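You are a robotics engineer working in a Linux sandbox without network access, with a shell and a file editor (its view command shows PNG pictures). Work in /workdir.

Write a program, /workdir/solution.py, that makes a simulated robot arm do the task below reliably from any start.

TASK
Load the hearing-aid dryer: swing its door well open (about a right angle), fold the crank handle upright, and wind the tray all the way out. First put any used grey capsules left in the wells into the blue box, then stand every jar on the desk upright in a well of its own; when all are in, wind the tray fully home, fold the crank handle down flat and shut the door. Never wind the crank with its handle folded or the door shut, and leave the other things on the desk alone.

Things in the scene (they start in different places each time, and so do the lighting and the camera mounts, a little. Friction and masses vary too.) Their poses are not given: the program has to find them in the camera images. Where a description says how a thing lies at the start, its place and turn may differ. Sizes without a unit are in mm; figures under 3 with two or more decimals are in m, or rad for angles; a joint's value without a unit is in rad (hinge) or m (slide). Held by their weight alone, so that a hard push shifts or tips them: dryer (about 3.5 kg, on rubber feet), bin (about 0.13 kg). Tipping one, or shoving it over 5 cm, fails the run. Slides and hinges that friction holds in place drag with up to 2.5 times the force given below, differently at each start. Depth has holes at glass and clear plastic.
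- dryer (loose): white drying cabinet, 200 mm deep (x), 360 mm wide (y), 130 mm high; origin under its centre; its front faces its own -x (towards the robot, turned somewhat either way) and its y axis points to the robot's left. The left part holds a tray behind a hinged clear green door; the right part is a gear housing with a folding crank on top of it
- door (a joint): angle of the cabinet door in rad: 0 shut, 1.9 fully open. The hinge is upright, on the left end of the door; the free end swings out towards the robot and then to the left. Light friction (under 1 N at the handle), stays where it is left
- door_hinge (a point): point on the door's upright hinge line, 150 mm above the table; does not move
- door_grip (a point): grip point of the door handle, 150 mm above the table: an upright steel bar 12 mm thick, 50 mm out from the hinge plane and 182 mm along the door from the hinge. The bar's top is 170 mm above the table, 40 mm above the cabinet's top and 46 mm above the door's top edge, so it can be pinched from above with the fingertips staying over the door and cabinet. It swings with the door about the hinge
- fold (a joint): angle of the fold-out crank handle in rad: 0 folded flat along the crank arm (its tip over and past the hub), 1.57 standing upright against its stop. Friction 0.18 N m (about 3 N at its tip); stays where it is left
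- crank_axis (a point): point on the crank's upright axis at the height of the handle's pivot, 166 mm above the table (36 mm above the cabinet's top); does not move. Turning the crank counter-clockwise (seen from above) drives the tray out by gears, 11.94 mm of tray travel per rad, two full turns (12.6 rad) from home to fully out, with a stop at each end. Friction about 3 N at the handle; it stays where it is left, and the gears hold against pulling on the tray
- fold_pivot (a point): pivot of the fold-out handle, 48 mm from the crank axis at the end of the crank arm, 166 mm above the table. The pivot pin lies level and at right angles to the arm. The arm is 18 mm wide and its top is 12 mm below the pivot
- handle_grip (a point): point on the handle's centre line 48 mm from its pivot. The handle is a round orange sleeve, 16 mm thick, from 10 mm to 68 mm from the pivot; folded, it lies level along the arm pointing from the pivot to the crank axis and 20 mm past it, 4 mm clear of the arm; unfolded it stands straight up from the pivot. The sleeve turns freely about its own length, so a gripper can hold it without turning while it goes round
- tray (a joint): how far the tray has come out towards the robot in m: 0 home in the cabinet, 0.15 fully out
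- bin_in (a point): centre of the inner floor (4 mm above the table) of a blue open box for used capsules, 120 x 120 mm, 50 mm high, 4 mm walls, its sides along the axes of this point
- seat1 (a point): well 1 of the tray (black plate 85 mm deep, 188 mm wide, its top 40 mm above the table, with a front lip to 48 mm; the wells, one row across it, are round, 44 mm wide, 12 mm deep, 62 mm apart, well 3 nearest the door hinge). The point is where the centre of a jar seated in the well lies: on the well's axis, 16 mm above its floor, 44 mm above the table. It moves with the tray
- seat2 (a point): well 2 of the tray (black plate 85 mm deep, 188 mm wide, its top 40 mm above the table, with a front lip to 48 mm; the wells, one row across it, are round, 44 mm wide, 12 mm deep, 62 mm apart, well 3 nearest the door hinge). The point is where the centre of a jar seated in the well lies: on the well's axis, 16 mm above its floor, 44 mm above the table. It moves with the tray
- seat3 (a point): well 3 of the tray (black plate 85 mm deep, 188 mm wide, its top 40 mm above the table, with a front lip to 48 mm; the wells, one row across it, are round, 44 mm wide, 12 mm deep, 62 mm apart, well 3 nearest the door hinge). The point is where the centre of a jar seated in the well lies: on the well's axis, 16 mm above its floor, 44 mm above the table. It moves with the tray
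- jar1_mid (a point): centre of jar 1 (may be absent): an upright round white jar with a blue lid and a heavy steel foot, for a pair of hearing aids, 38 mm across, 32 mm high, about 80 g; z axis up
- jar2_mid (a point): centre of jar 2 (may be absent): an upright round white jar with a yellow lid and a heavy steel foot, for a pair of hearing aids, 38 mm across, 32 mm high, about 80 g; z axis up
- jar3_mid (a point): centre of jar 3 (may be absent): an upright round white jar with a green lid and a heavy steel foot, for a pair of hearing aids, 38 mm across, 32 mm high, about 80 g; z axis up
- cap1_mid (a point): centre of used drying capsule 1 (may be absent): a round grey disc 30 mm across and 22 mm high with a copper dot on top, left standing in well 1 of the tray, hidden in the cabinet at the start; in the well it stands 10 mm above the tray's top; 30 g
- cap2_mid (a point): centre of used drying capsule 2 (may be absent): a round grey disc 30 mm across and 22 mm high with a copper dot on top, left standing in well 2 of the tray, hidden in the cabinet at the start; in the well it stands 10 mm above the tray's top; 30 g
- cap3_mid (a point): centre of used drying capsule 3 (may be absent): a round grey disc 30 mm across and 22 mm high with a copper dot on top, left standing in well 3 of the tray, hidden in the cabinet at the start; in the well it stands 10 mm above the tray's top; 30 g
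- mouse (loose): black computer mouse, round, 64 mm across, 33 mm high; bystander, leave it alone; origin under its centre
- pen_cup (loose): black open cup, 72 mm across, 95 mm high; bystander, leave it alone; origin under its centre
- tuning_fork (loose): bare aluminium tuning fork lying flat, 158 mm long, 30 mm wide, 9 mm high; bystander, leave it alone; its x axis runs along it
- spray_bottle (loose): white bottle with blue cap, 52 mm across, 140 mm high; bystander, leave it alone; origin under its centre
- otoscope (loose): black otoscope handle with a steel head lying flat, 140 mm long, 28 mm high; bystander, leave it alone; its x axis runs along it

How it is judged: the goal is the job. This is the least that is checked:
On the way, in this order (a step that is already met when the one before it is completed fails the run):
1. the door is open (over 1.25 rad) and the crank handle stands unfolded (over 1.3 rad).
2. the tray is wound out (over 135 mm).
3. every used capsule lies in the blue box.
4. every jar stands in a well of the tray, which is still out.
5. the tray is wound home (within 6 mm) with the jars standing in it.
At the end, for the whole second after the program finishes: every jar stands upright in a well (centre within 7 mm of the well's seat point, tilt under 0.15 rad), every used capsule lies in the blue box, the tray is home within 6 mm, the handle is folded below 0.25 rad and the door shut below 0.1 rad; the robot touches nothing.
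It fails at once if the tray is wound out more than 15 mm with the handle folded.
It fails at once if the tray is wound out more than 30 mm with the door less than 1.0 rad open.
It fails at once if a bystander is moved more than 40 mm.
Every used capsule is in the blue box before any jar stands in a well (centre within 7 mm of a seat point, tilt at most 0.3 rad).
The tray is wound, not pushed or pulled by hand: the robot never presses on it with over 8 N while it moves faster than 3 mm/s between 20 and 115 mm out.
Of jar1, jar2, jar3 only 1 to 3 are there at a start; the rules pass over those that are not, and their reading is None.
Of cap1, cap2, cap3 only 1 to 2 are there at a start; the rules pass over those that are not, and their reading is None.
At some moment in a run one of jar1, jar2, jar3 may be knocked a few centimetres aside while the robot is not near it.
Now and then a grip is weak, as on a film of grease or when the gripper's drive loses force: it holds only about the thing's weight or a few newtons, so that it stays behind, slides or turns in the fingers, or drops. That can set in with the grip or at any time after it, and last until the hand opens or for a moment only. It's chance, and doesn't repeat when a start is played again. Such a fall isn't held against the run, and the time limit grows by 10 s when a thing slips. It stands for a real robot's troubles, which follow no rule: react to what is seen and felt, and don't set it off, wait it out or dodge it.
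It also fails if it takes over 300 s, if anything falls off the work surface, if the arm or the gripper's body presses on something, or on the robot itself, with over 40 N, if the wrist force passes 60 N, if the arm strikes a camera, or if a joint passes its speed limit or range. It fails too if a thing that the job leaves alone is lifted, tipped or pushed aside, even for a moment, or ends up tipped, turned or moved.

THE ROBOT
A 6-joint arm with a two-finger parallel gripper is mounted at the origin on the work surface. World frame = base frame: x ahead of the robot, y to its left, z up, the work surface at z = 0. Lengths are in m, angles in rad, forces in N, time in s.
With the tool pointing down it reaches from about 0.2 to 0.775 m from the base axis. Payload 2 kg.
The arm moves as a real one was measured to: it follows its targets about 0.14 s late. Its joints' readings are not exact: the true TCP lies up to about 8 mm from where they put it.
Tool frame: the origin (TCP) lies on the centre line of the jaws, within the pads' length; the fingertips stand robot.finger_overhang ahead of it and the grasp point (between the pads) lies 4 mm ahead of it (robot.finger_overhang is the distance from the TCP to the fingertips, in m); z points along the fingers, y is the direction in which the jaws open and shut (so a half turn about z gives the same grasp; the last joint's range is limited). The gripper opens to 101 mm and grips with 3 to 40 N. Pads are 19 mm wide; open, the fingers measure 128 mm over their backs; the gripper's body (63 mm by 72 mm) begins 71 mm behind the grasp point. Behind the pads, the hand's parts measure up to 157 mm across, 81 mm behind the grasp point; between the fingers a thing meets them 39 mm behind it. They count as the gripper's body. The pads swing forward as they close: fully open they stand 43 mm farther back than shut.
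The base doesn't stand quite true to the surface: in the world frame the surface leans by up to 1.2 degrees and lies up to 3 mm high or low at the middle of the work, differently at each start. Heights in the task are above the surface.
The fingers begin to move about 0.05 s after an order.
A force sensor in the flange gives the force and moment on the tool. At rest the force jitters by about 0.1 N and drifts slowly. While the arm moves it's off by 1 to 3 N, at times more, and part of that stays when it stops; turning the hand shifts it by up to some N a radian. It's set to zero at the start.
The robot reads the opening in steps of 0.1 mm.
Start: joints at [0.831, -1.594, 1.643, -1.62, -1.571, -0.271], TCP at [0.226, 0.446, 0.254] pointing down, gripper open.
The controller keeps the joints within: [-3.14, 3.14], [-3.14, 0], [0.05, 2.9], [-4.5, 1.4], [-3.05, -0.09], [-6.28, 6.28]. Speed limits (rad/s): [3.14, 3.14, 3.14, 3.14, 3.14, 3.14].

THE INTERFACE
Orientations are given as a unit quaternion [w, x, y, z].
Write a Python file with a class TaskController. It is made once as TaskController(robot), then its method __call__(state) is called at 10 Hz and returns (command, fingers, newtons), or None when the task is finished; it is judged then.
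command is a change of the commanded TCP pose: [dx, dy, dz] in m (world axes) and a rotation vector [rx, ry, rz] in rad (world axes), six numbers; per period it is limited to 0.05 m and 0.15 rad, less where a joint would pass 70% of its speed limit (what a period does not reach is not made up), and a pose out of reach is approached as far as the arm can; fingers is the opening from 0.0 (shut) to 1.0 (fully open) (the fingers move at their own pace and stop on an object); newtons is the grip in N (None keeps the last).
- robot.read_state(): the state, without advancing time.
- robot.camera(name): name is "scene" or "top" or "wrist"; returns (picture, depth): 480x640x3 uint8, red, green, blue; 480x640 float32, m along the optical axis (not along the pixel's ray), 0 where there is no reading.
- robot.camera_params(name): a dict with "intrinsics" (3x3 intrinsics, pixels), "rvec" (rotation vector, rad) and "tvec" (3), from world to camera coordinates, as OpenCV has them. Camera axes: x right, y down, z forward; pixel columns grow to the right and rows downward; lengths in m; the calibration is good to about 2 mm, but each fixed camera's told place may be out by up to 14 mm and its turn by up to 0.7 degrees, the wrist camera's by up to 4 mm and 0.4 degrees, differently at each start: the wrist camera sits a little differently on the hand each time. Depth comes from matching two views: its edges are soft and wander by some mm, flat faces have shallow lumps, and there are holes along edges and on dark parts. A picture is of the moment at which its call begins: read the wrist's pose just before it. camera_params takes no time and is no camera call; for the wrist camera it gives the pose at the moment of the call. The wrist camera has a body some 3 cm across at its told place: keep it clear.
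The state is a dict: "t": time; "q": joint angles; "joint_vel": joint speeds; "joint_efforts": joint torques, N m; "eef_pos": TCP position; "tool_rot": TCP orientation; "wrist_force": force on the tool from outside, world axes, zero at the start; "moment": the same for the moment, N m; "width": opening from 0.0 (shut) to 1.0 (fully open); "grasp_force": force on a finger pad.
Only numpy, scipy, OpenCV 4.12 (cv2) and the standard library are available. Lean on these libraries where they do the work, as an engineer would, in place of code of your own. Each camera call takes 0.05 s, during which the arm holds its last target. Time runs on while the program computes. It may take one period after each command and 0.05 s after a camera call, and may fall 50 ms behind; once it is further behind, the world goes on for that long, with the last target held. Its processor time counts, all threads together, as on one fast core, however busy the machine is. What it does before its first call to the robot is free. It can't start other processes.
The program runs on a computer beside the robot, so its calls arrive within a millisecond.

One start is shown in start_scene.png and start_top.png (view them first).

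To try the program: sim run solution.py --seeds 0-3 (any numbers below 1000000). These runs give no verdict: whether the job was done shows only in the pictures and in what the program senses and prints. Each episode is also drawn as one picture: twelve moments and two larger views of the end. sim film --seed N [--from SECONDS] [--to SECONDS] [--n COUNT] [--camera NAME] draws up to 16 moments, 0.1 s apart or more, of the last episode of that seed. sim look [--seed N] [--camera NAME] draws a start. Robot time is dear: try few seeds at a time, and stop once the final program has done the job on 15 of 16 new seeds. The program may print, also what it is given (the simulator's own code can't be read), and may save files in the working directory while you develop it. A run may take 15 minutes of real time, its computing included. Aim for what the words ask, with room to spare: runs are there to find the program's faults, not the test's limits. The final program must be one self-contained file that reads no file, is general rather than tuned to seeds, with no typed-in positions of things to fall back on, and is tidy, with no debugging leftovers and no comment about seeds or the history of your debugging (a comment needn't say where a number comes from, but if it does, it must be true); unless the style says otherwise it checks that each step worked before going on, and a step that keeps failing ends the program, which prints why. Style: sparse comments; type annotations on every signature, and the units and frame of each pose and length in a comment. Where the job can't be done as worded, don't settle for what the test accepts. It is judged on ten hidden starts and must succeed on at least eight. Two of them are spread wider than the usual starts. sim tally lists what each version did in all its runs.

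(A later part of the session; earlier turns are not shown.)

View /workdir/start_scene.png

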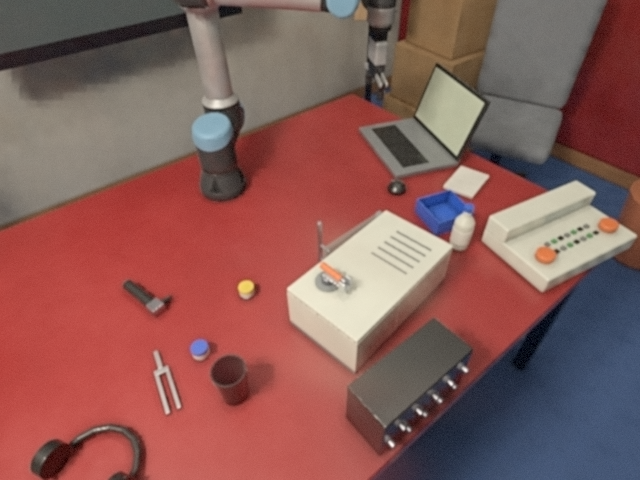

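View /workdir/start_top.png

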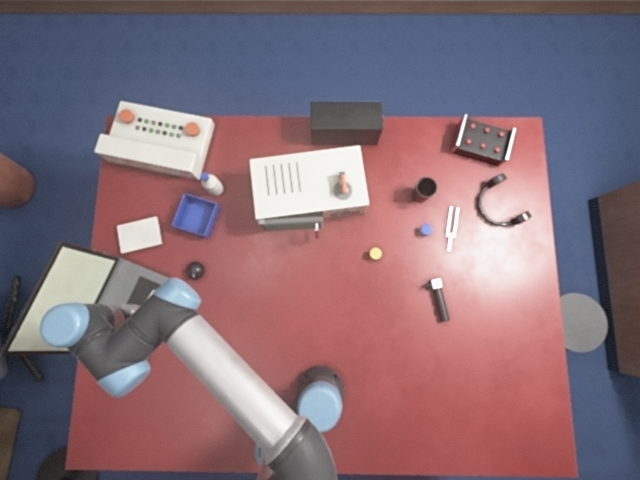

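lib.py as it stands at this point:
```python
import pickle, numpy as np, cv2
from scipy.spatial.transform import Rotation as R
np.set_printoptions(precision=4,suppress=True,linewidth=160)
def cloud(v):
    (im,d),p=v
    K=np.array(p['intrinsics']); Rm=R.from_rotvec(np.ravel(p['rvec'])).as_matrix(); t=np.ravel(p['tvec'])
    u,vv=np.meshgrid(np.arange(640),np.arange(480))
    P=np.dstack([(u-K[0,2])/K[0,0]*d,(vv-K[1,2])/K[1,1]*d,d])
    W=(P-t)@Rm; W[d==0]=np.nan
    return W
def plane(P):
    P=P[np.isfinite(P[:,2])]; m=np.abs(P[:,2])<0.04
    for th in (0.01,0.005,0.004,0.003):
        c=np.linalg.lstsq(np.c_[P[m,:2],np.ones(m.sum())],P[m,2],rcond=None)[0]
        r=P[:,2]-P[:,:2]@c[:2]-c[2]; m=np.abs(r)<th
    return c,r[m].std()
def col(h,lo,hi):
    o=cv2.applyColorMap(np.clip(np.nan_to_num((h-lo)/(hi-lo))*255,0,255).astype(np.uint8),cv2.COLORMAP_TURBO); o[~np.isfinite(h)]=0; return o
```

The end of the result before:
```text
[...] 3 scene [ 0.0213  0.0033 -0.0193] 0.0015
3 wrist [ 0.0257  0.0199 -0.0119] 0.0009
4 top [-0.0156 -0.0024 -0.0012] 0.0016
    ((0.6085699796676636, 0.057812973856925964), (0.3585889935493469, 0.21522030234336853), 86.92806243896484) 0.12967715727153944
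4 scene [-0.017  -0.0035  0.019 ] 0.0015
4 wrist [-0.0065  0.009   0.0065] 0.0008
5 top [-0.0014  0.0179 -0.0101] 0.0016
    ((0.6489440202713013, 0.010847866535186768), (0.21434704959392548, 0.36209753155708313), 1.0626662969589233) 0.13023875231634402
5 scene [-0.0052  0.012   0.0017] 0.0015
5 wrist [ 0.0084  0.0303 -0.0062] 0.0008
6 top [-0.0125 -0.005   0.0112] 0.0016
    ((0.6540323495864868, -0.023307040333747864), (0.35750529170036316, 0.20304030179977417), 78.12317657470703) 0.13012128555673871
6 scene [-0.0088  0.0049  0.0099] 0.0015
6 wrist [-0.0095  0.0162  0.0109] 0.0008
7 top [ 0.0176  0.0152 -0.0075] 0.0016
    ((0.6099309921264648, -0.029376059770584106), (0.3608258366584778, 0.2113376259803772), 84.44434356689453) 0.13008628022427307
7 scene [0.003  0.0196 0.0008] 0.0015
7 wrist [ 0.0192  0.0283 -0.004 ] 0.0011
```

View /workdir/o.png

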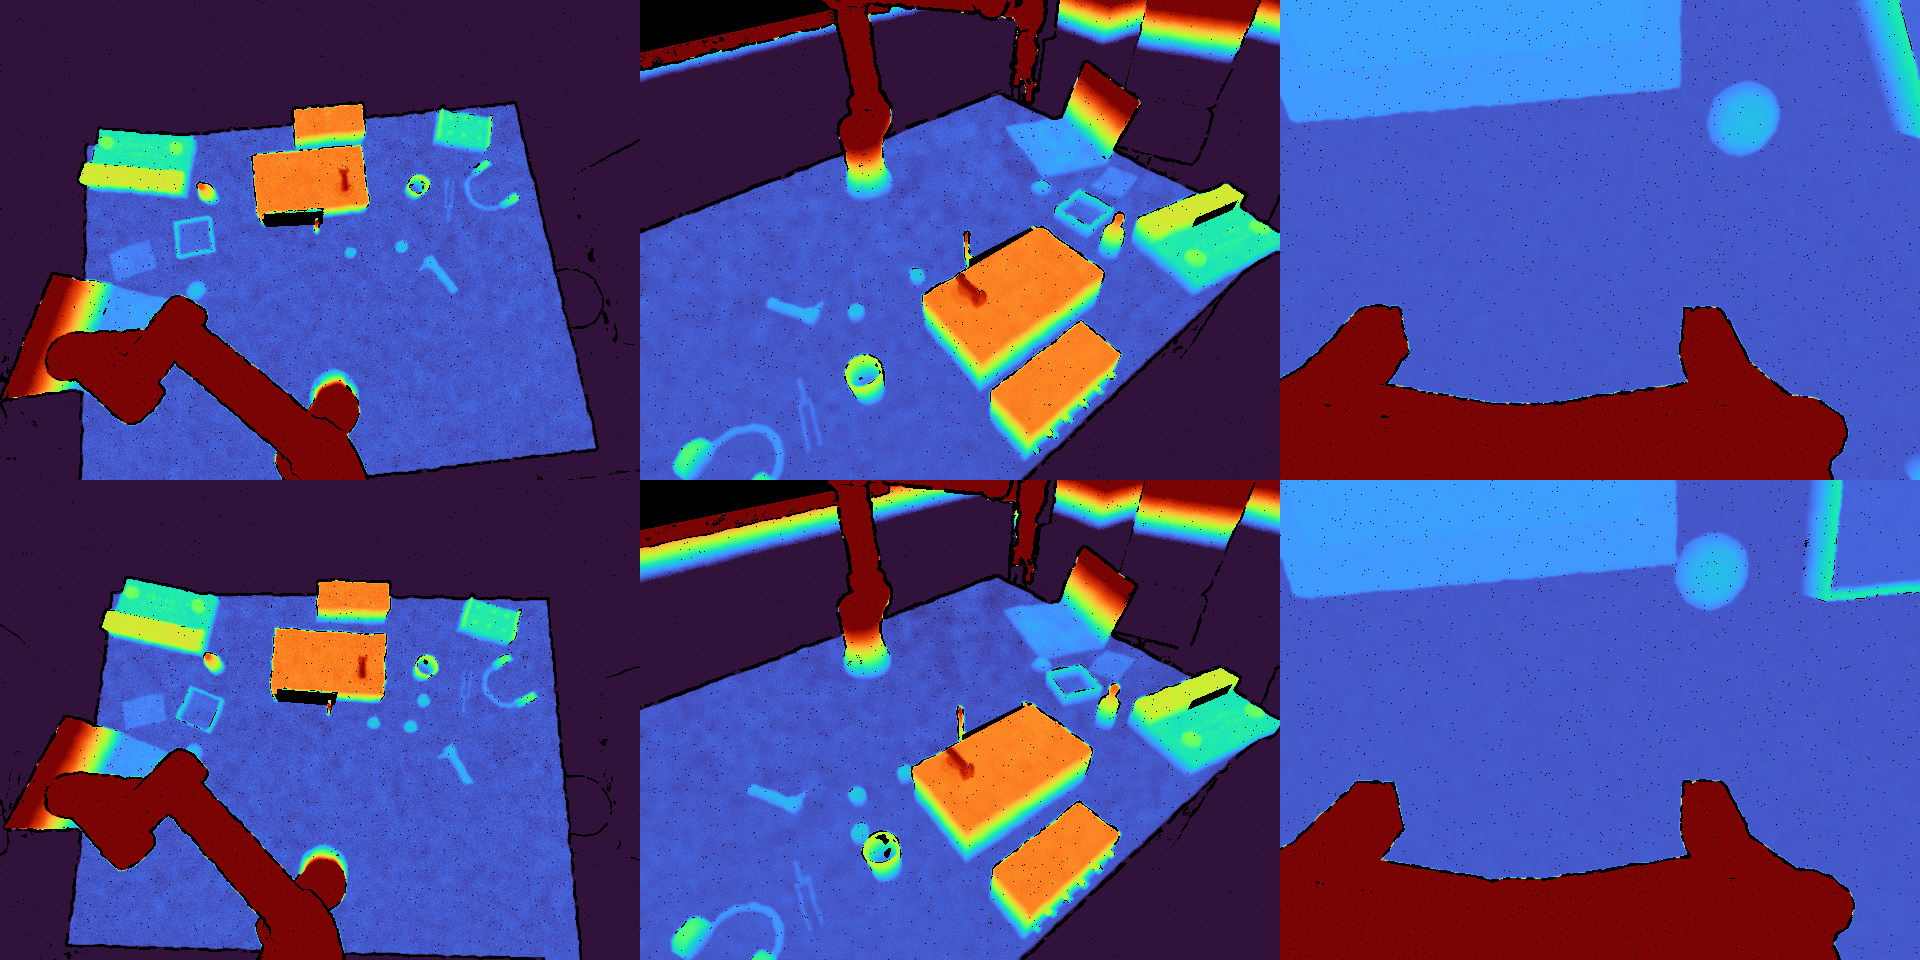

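```bash
cd /workdir; cat > probe1.py <<'E'
import numpy as np, pickle, cv2
from scipy.spatial.transform import Rotation as R
def down(y): return R.from_euler('z',y)*R.from_euler('x',np.pi)
class TaskController:
    def __init__(s, robot):
        s.r=robot; s.g=None; s.w=1.0; s.log=[]; s.views={}
    def __call__(s, st):
        s.st=st
        if s.g is None:
            s.p=st['eef_pos'].copy(); s.R=R.from_quat(st['tool_rot'],scalar_first=True); s.g=s.main()
        s.log.append((st,s.p.copy(),s.R.as_quat(),s.w))
        return next(s.g,None)
    def step(s,p,Rr):
        c=np.r_[p-s.p,(Rr*s.R.inv()).as_rotvec()]; s.p=p.copy(); s.R=Rr
        yield c,s.w,20
    def move(s,p,Rr):
        p=np.array(p,float);p0=s.p.copy();R0=s.R;rv=(Rr*R0.inv()).as_rotvec()
        n=int(max(np.linalg.norm(p-p0)/0.02,np.linalg.norm(rv)/0.08,5))
        for i in range(1,n+1):
            a=(1-np.cos(np.pi*i/n))/2
            yield from s.step(p0+a*(p-p0),R.from_rotvec(a*rv)*R0)
        yield from s.wait(6)
    def wait(s,n):
        for i in range(n): yield from s.step(s.p,s.R)
    def snap(s,k,cams=('wrist',)):
        for n in cams:
            st=s.r.read_state(); p=s.r.camera_params(n); s.views[k,n]=((s.r.camera(n),p),st)
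    def main(s):
        s.snap('start',('top','wrist'))
        yield from s.move([0.60,0,0.40],down(0)); s.snap('a',('wrist','top','scene'))
        for w in (0.8,0.6,0.5,0.4,0.3,0.15,0.0):
            s.w=w; yield from s.wait(8); s.snap(f'w{w}')
        s.w=1.0
        yield from s.move([0.62,-0.11,0.25],down(0)); s.snap('b')
        yield from s.move([0.50,0.0,0.22],down(0)); s.snap('c')
        yield from s.move([0.50,0.0,0.22],down(-np.pi/2)); s.snap('d')
        yield from s.move([0.62,-0.11,0.25],down(-np.pi/2)); s.snap('e')
        yield from s.move([0.60,0,0.40],down(-np.pi/2)); s.snap('f')
        yield from s.move([0.60,0,0.40],down(-np.pi)); s.snap('g')
        yield from s.move([0.62,-0.11,0.25],down(-np.pi)); s.snap('h')
        yield from s.move([0.50,0.0,0.22],down(-np.pi)); s.snap('i')
        yield from s.move([0.45,0.05,0.22],R.from_euler('y',-0.5)*down(-np.pi)); s.snap('j')
        yield from s.move([0.60,-0.11,0.30],down(-np.pi/2))
        yield from s.move([0.64,-0.20,0.22],R.from_euler('x',0.7)*down(-np.pi/2)); s.snap('k')
        pickle.dump((s.views,s.log),open('data/p1.pkl','wb'))
E
time sim run probe1.py --seeds 3; cat > v3.py <<'E'
from lib import *
V,L=pickle.load(open('data/p1.pkl','rb'))
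ims=[V[k,'wrist'][0][0][0][...,::-1] for k in list('abcdefghijk')+['w0.0']]
cv2.imwrite('o.png',np.vstack([np.hstack(ims[i:i+3]) for i in (0,3,6,9)]))
ims=[]
for k in list('abcdefghijk')+['w0.0']:
    W=cloud(V[k,'wrist'][0]); c,s=plane(W.reshape(-1,3)); print(k,c,s, c@[.55,0,1]); ims.append(col(W[...,2]-W[...,:2]@c[:2]-c[2],0.1,0.2))
cv2.imwrite('o2.png',np.vstack([np.hstack(ims[i:i+3]) for i in (0,3,6,9)]))
E
python3 v3.py; ls pics
```

View /workdir/o.png

View /workdir/o2.png

```text
seed 3: ran (30.5 s)
  peaks (forces smoothed over 0.04 s; joint_speed as a share of its limit): {'wrist_N': 1.68, 'joint_speed': 0.43}
seed 3 drawn, picture: /workdir/pics/film_9_3.png
1 run
a [ 0.0333  0.008  -0.0127] 0.0010141805594600507 0.005584960135876612
b [ 0.0329  0.0055 -0.0125] 0.0008226540771565583 0.005650428415121584
c [ 0.0331  0.0073 -0.0114] 0.0007696668876801621 0.006822395832533752
d [ 0.0378  0.0058 -0.0138] 0.0007828075518474933 0.007063881686036472
e [ 0.0381  0.0041 -0.0158] 0.0008363648105775198 0.005164851949066393
f [ 0.0381  0.0063 -0.0156] 0.0010103529922298477 0.005341405901935988
g [ 0.0364  0.0015 -0.0145] 0.0010232794714486147 0.0055628377490252595
h [ 0.0362 -0.001  -0.0151] 0.0008515828493404865 0.004818534282962483
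i [ 0.0364  0.0008 -0.0129] 0.0008021148790424814 0.0070989034496145315
j [ 0.0357  0.0068 -0.0113] 0.0007819607342383571 0.008312239453123395
k [ 0.0269 -0.0015 -0.0131] 0.0008537186245946973 0.0016731998344501064
w0.0 [ 0.0334  0.008  -0.0127] 0.0010135618561067244 0.005619353257882938
film_9_3.png

real	0m31.187s
user	0m0.033s
sys	0m0.003s
```

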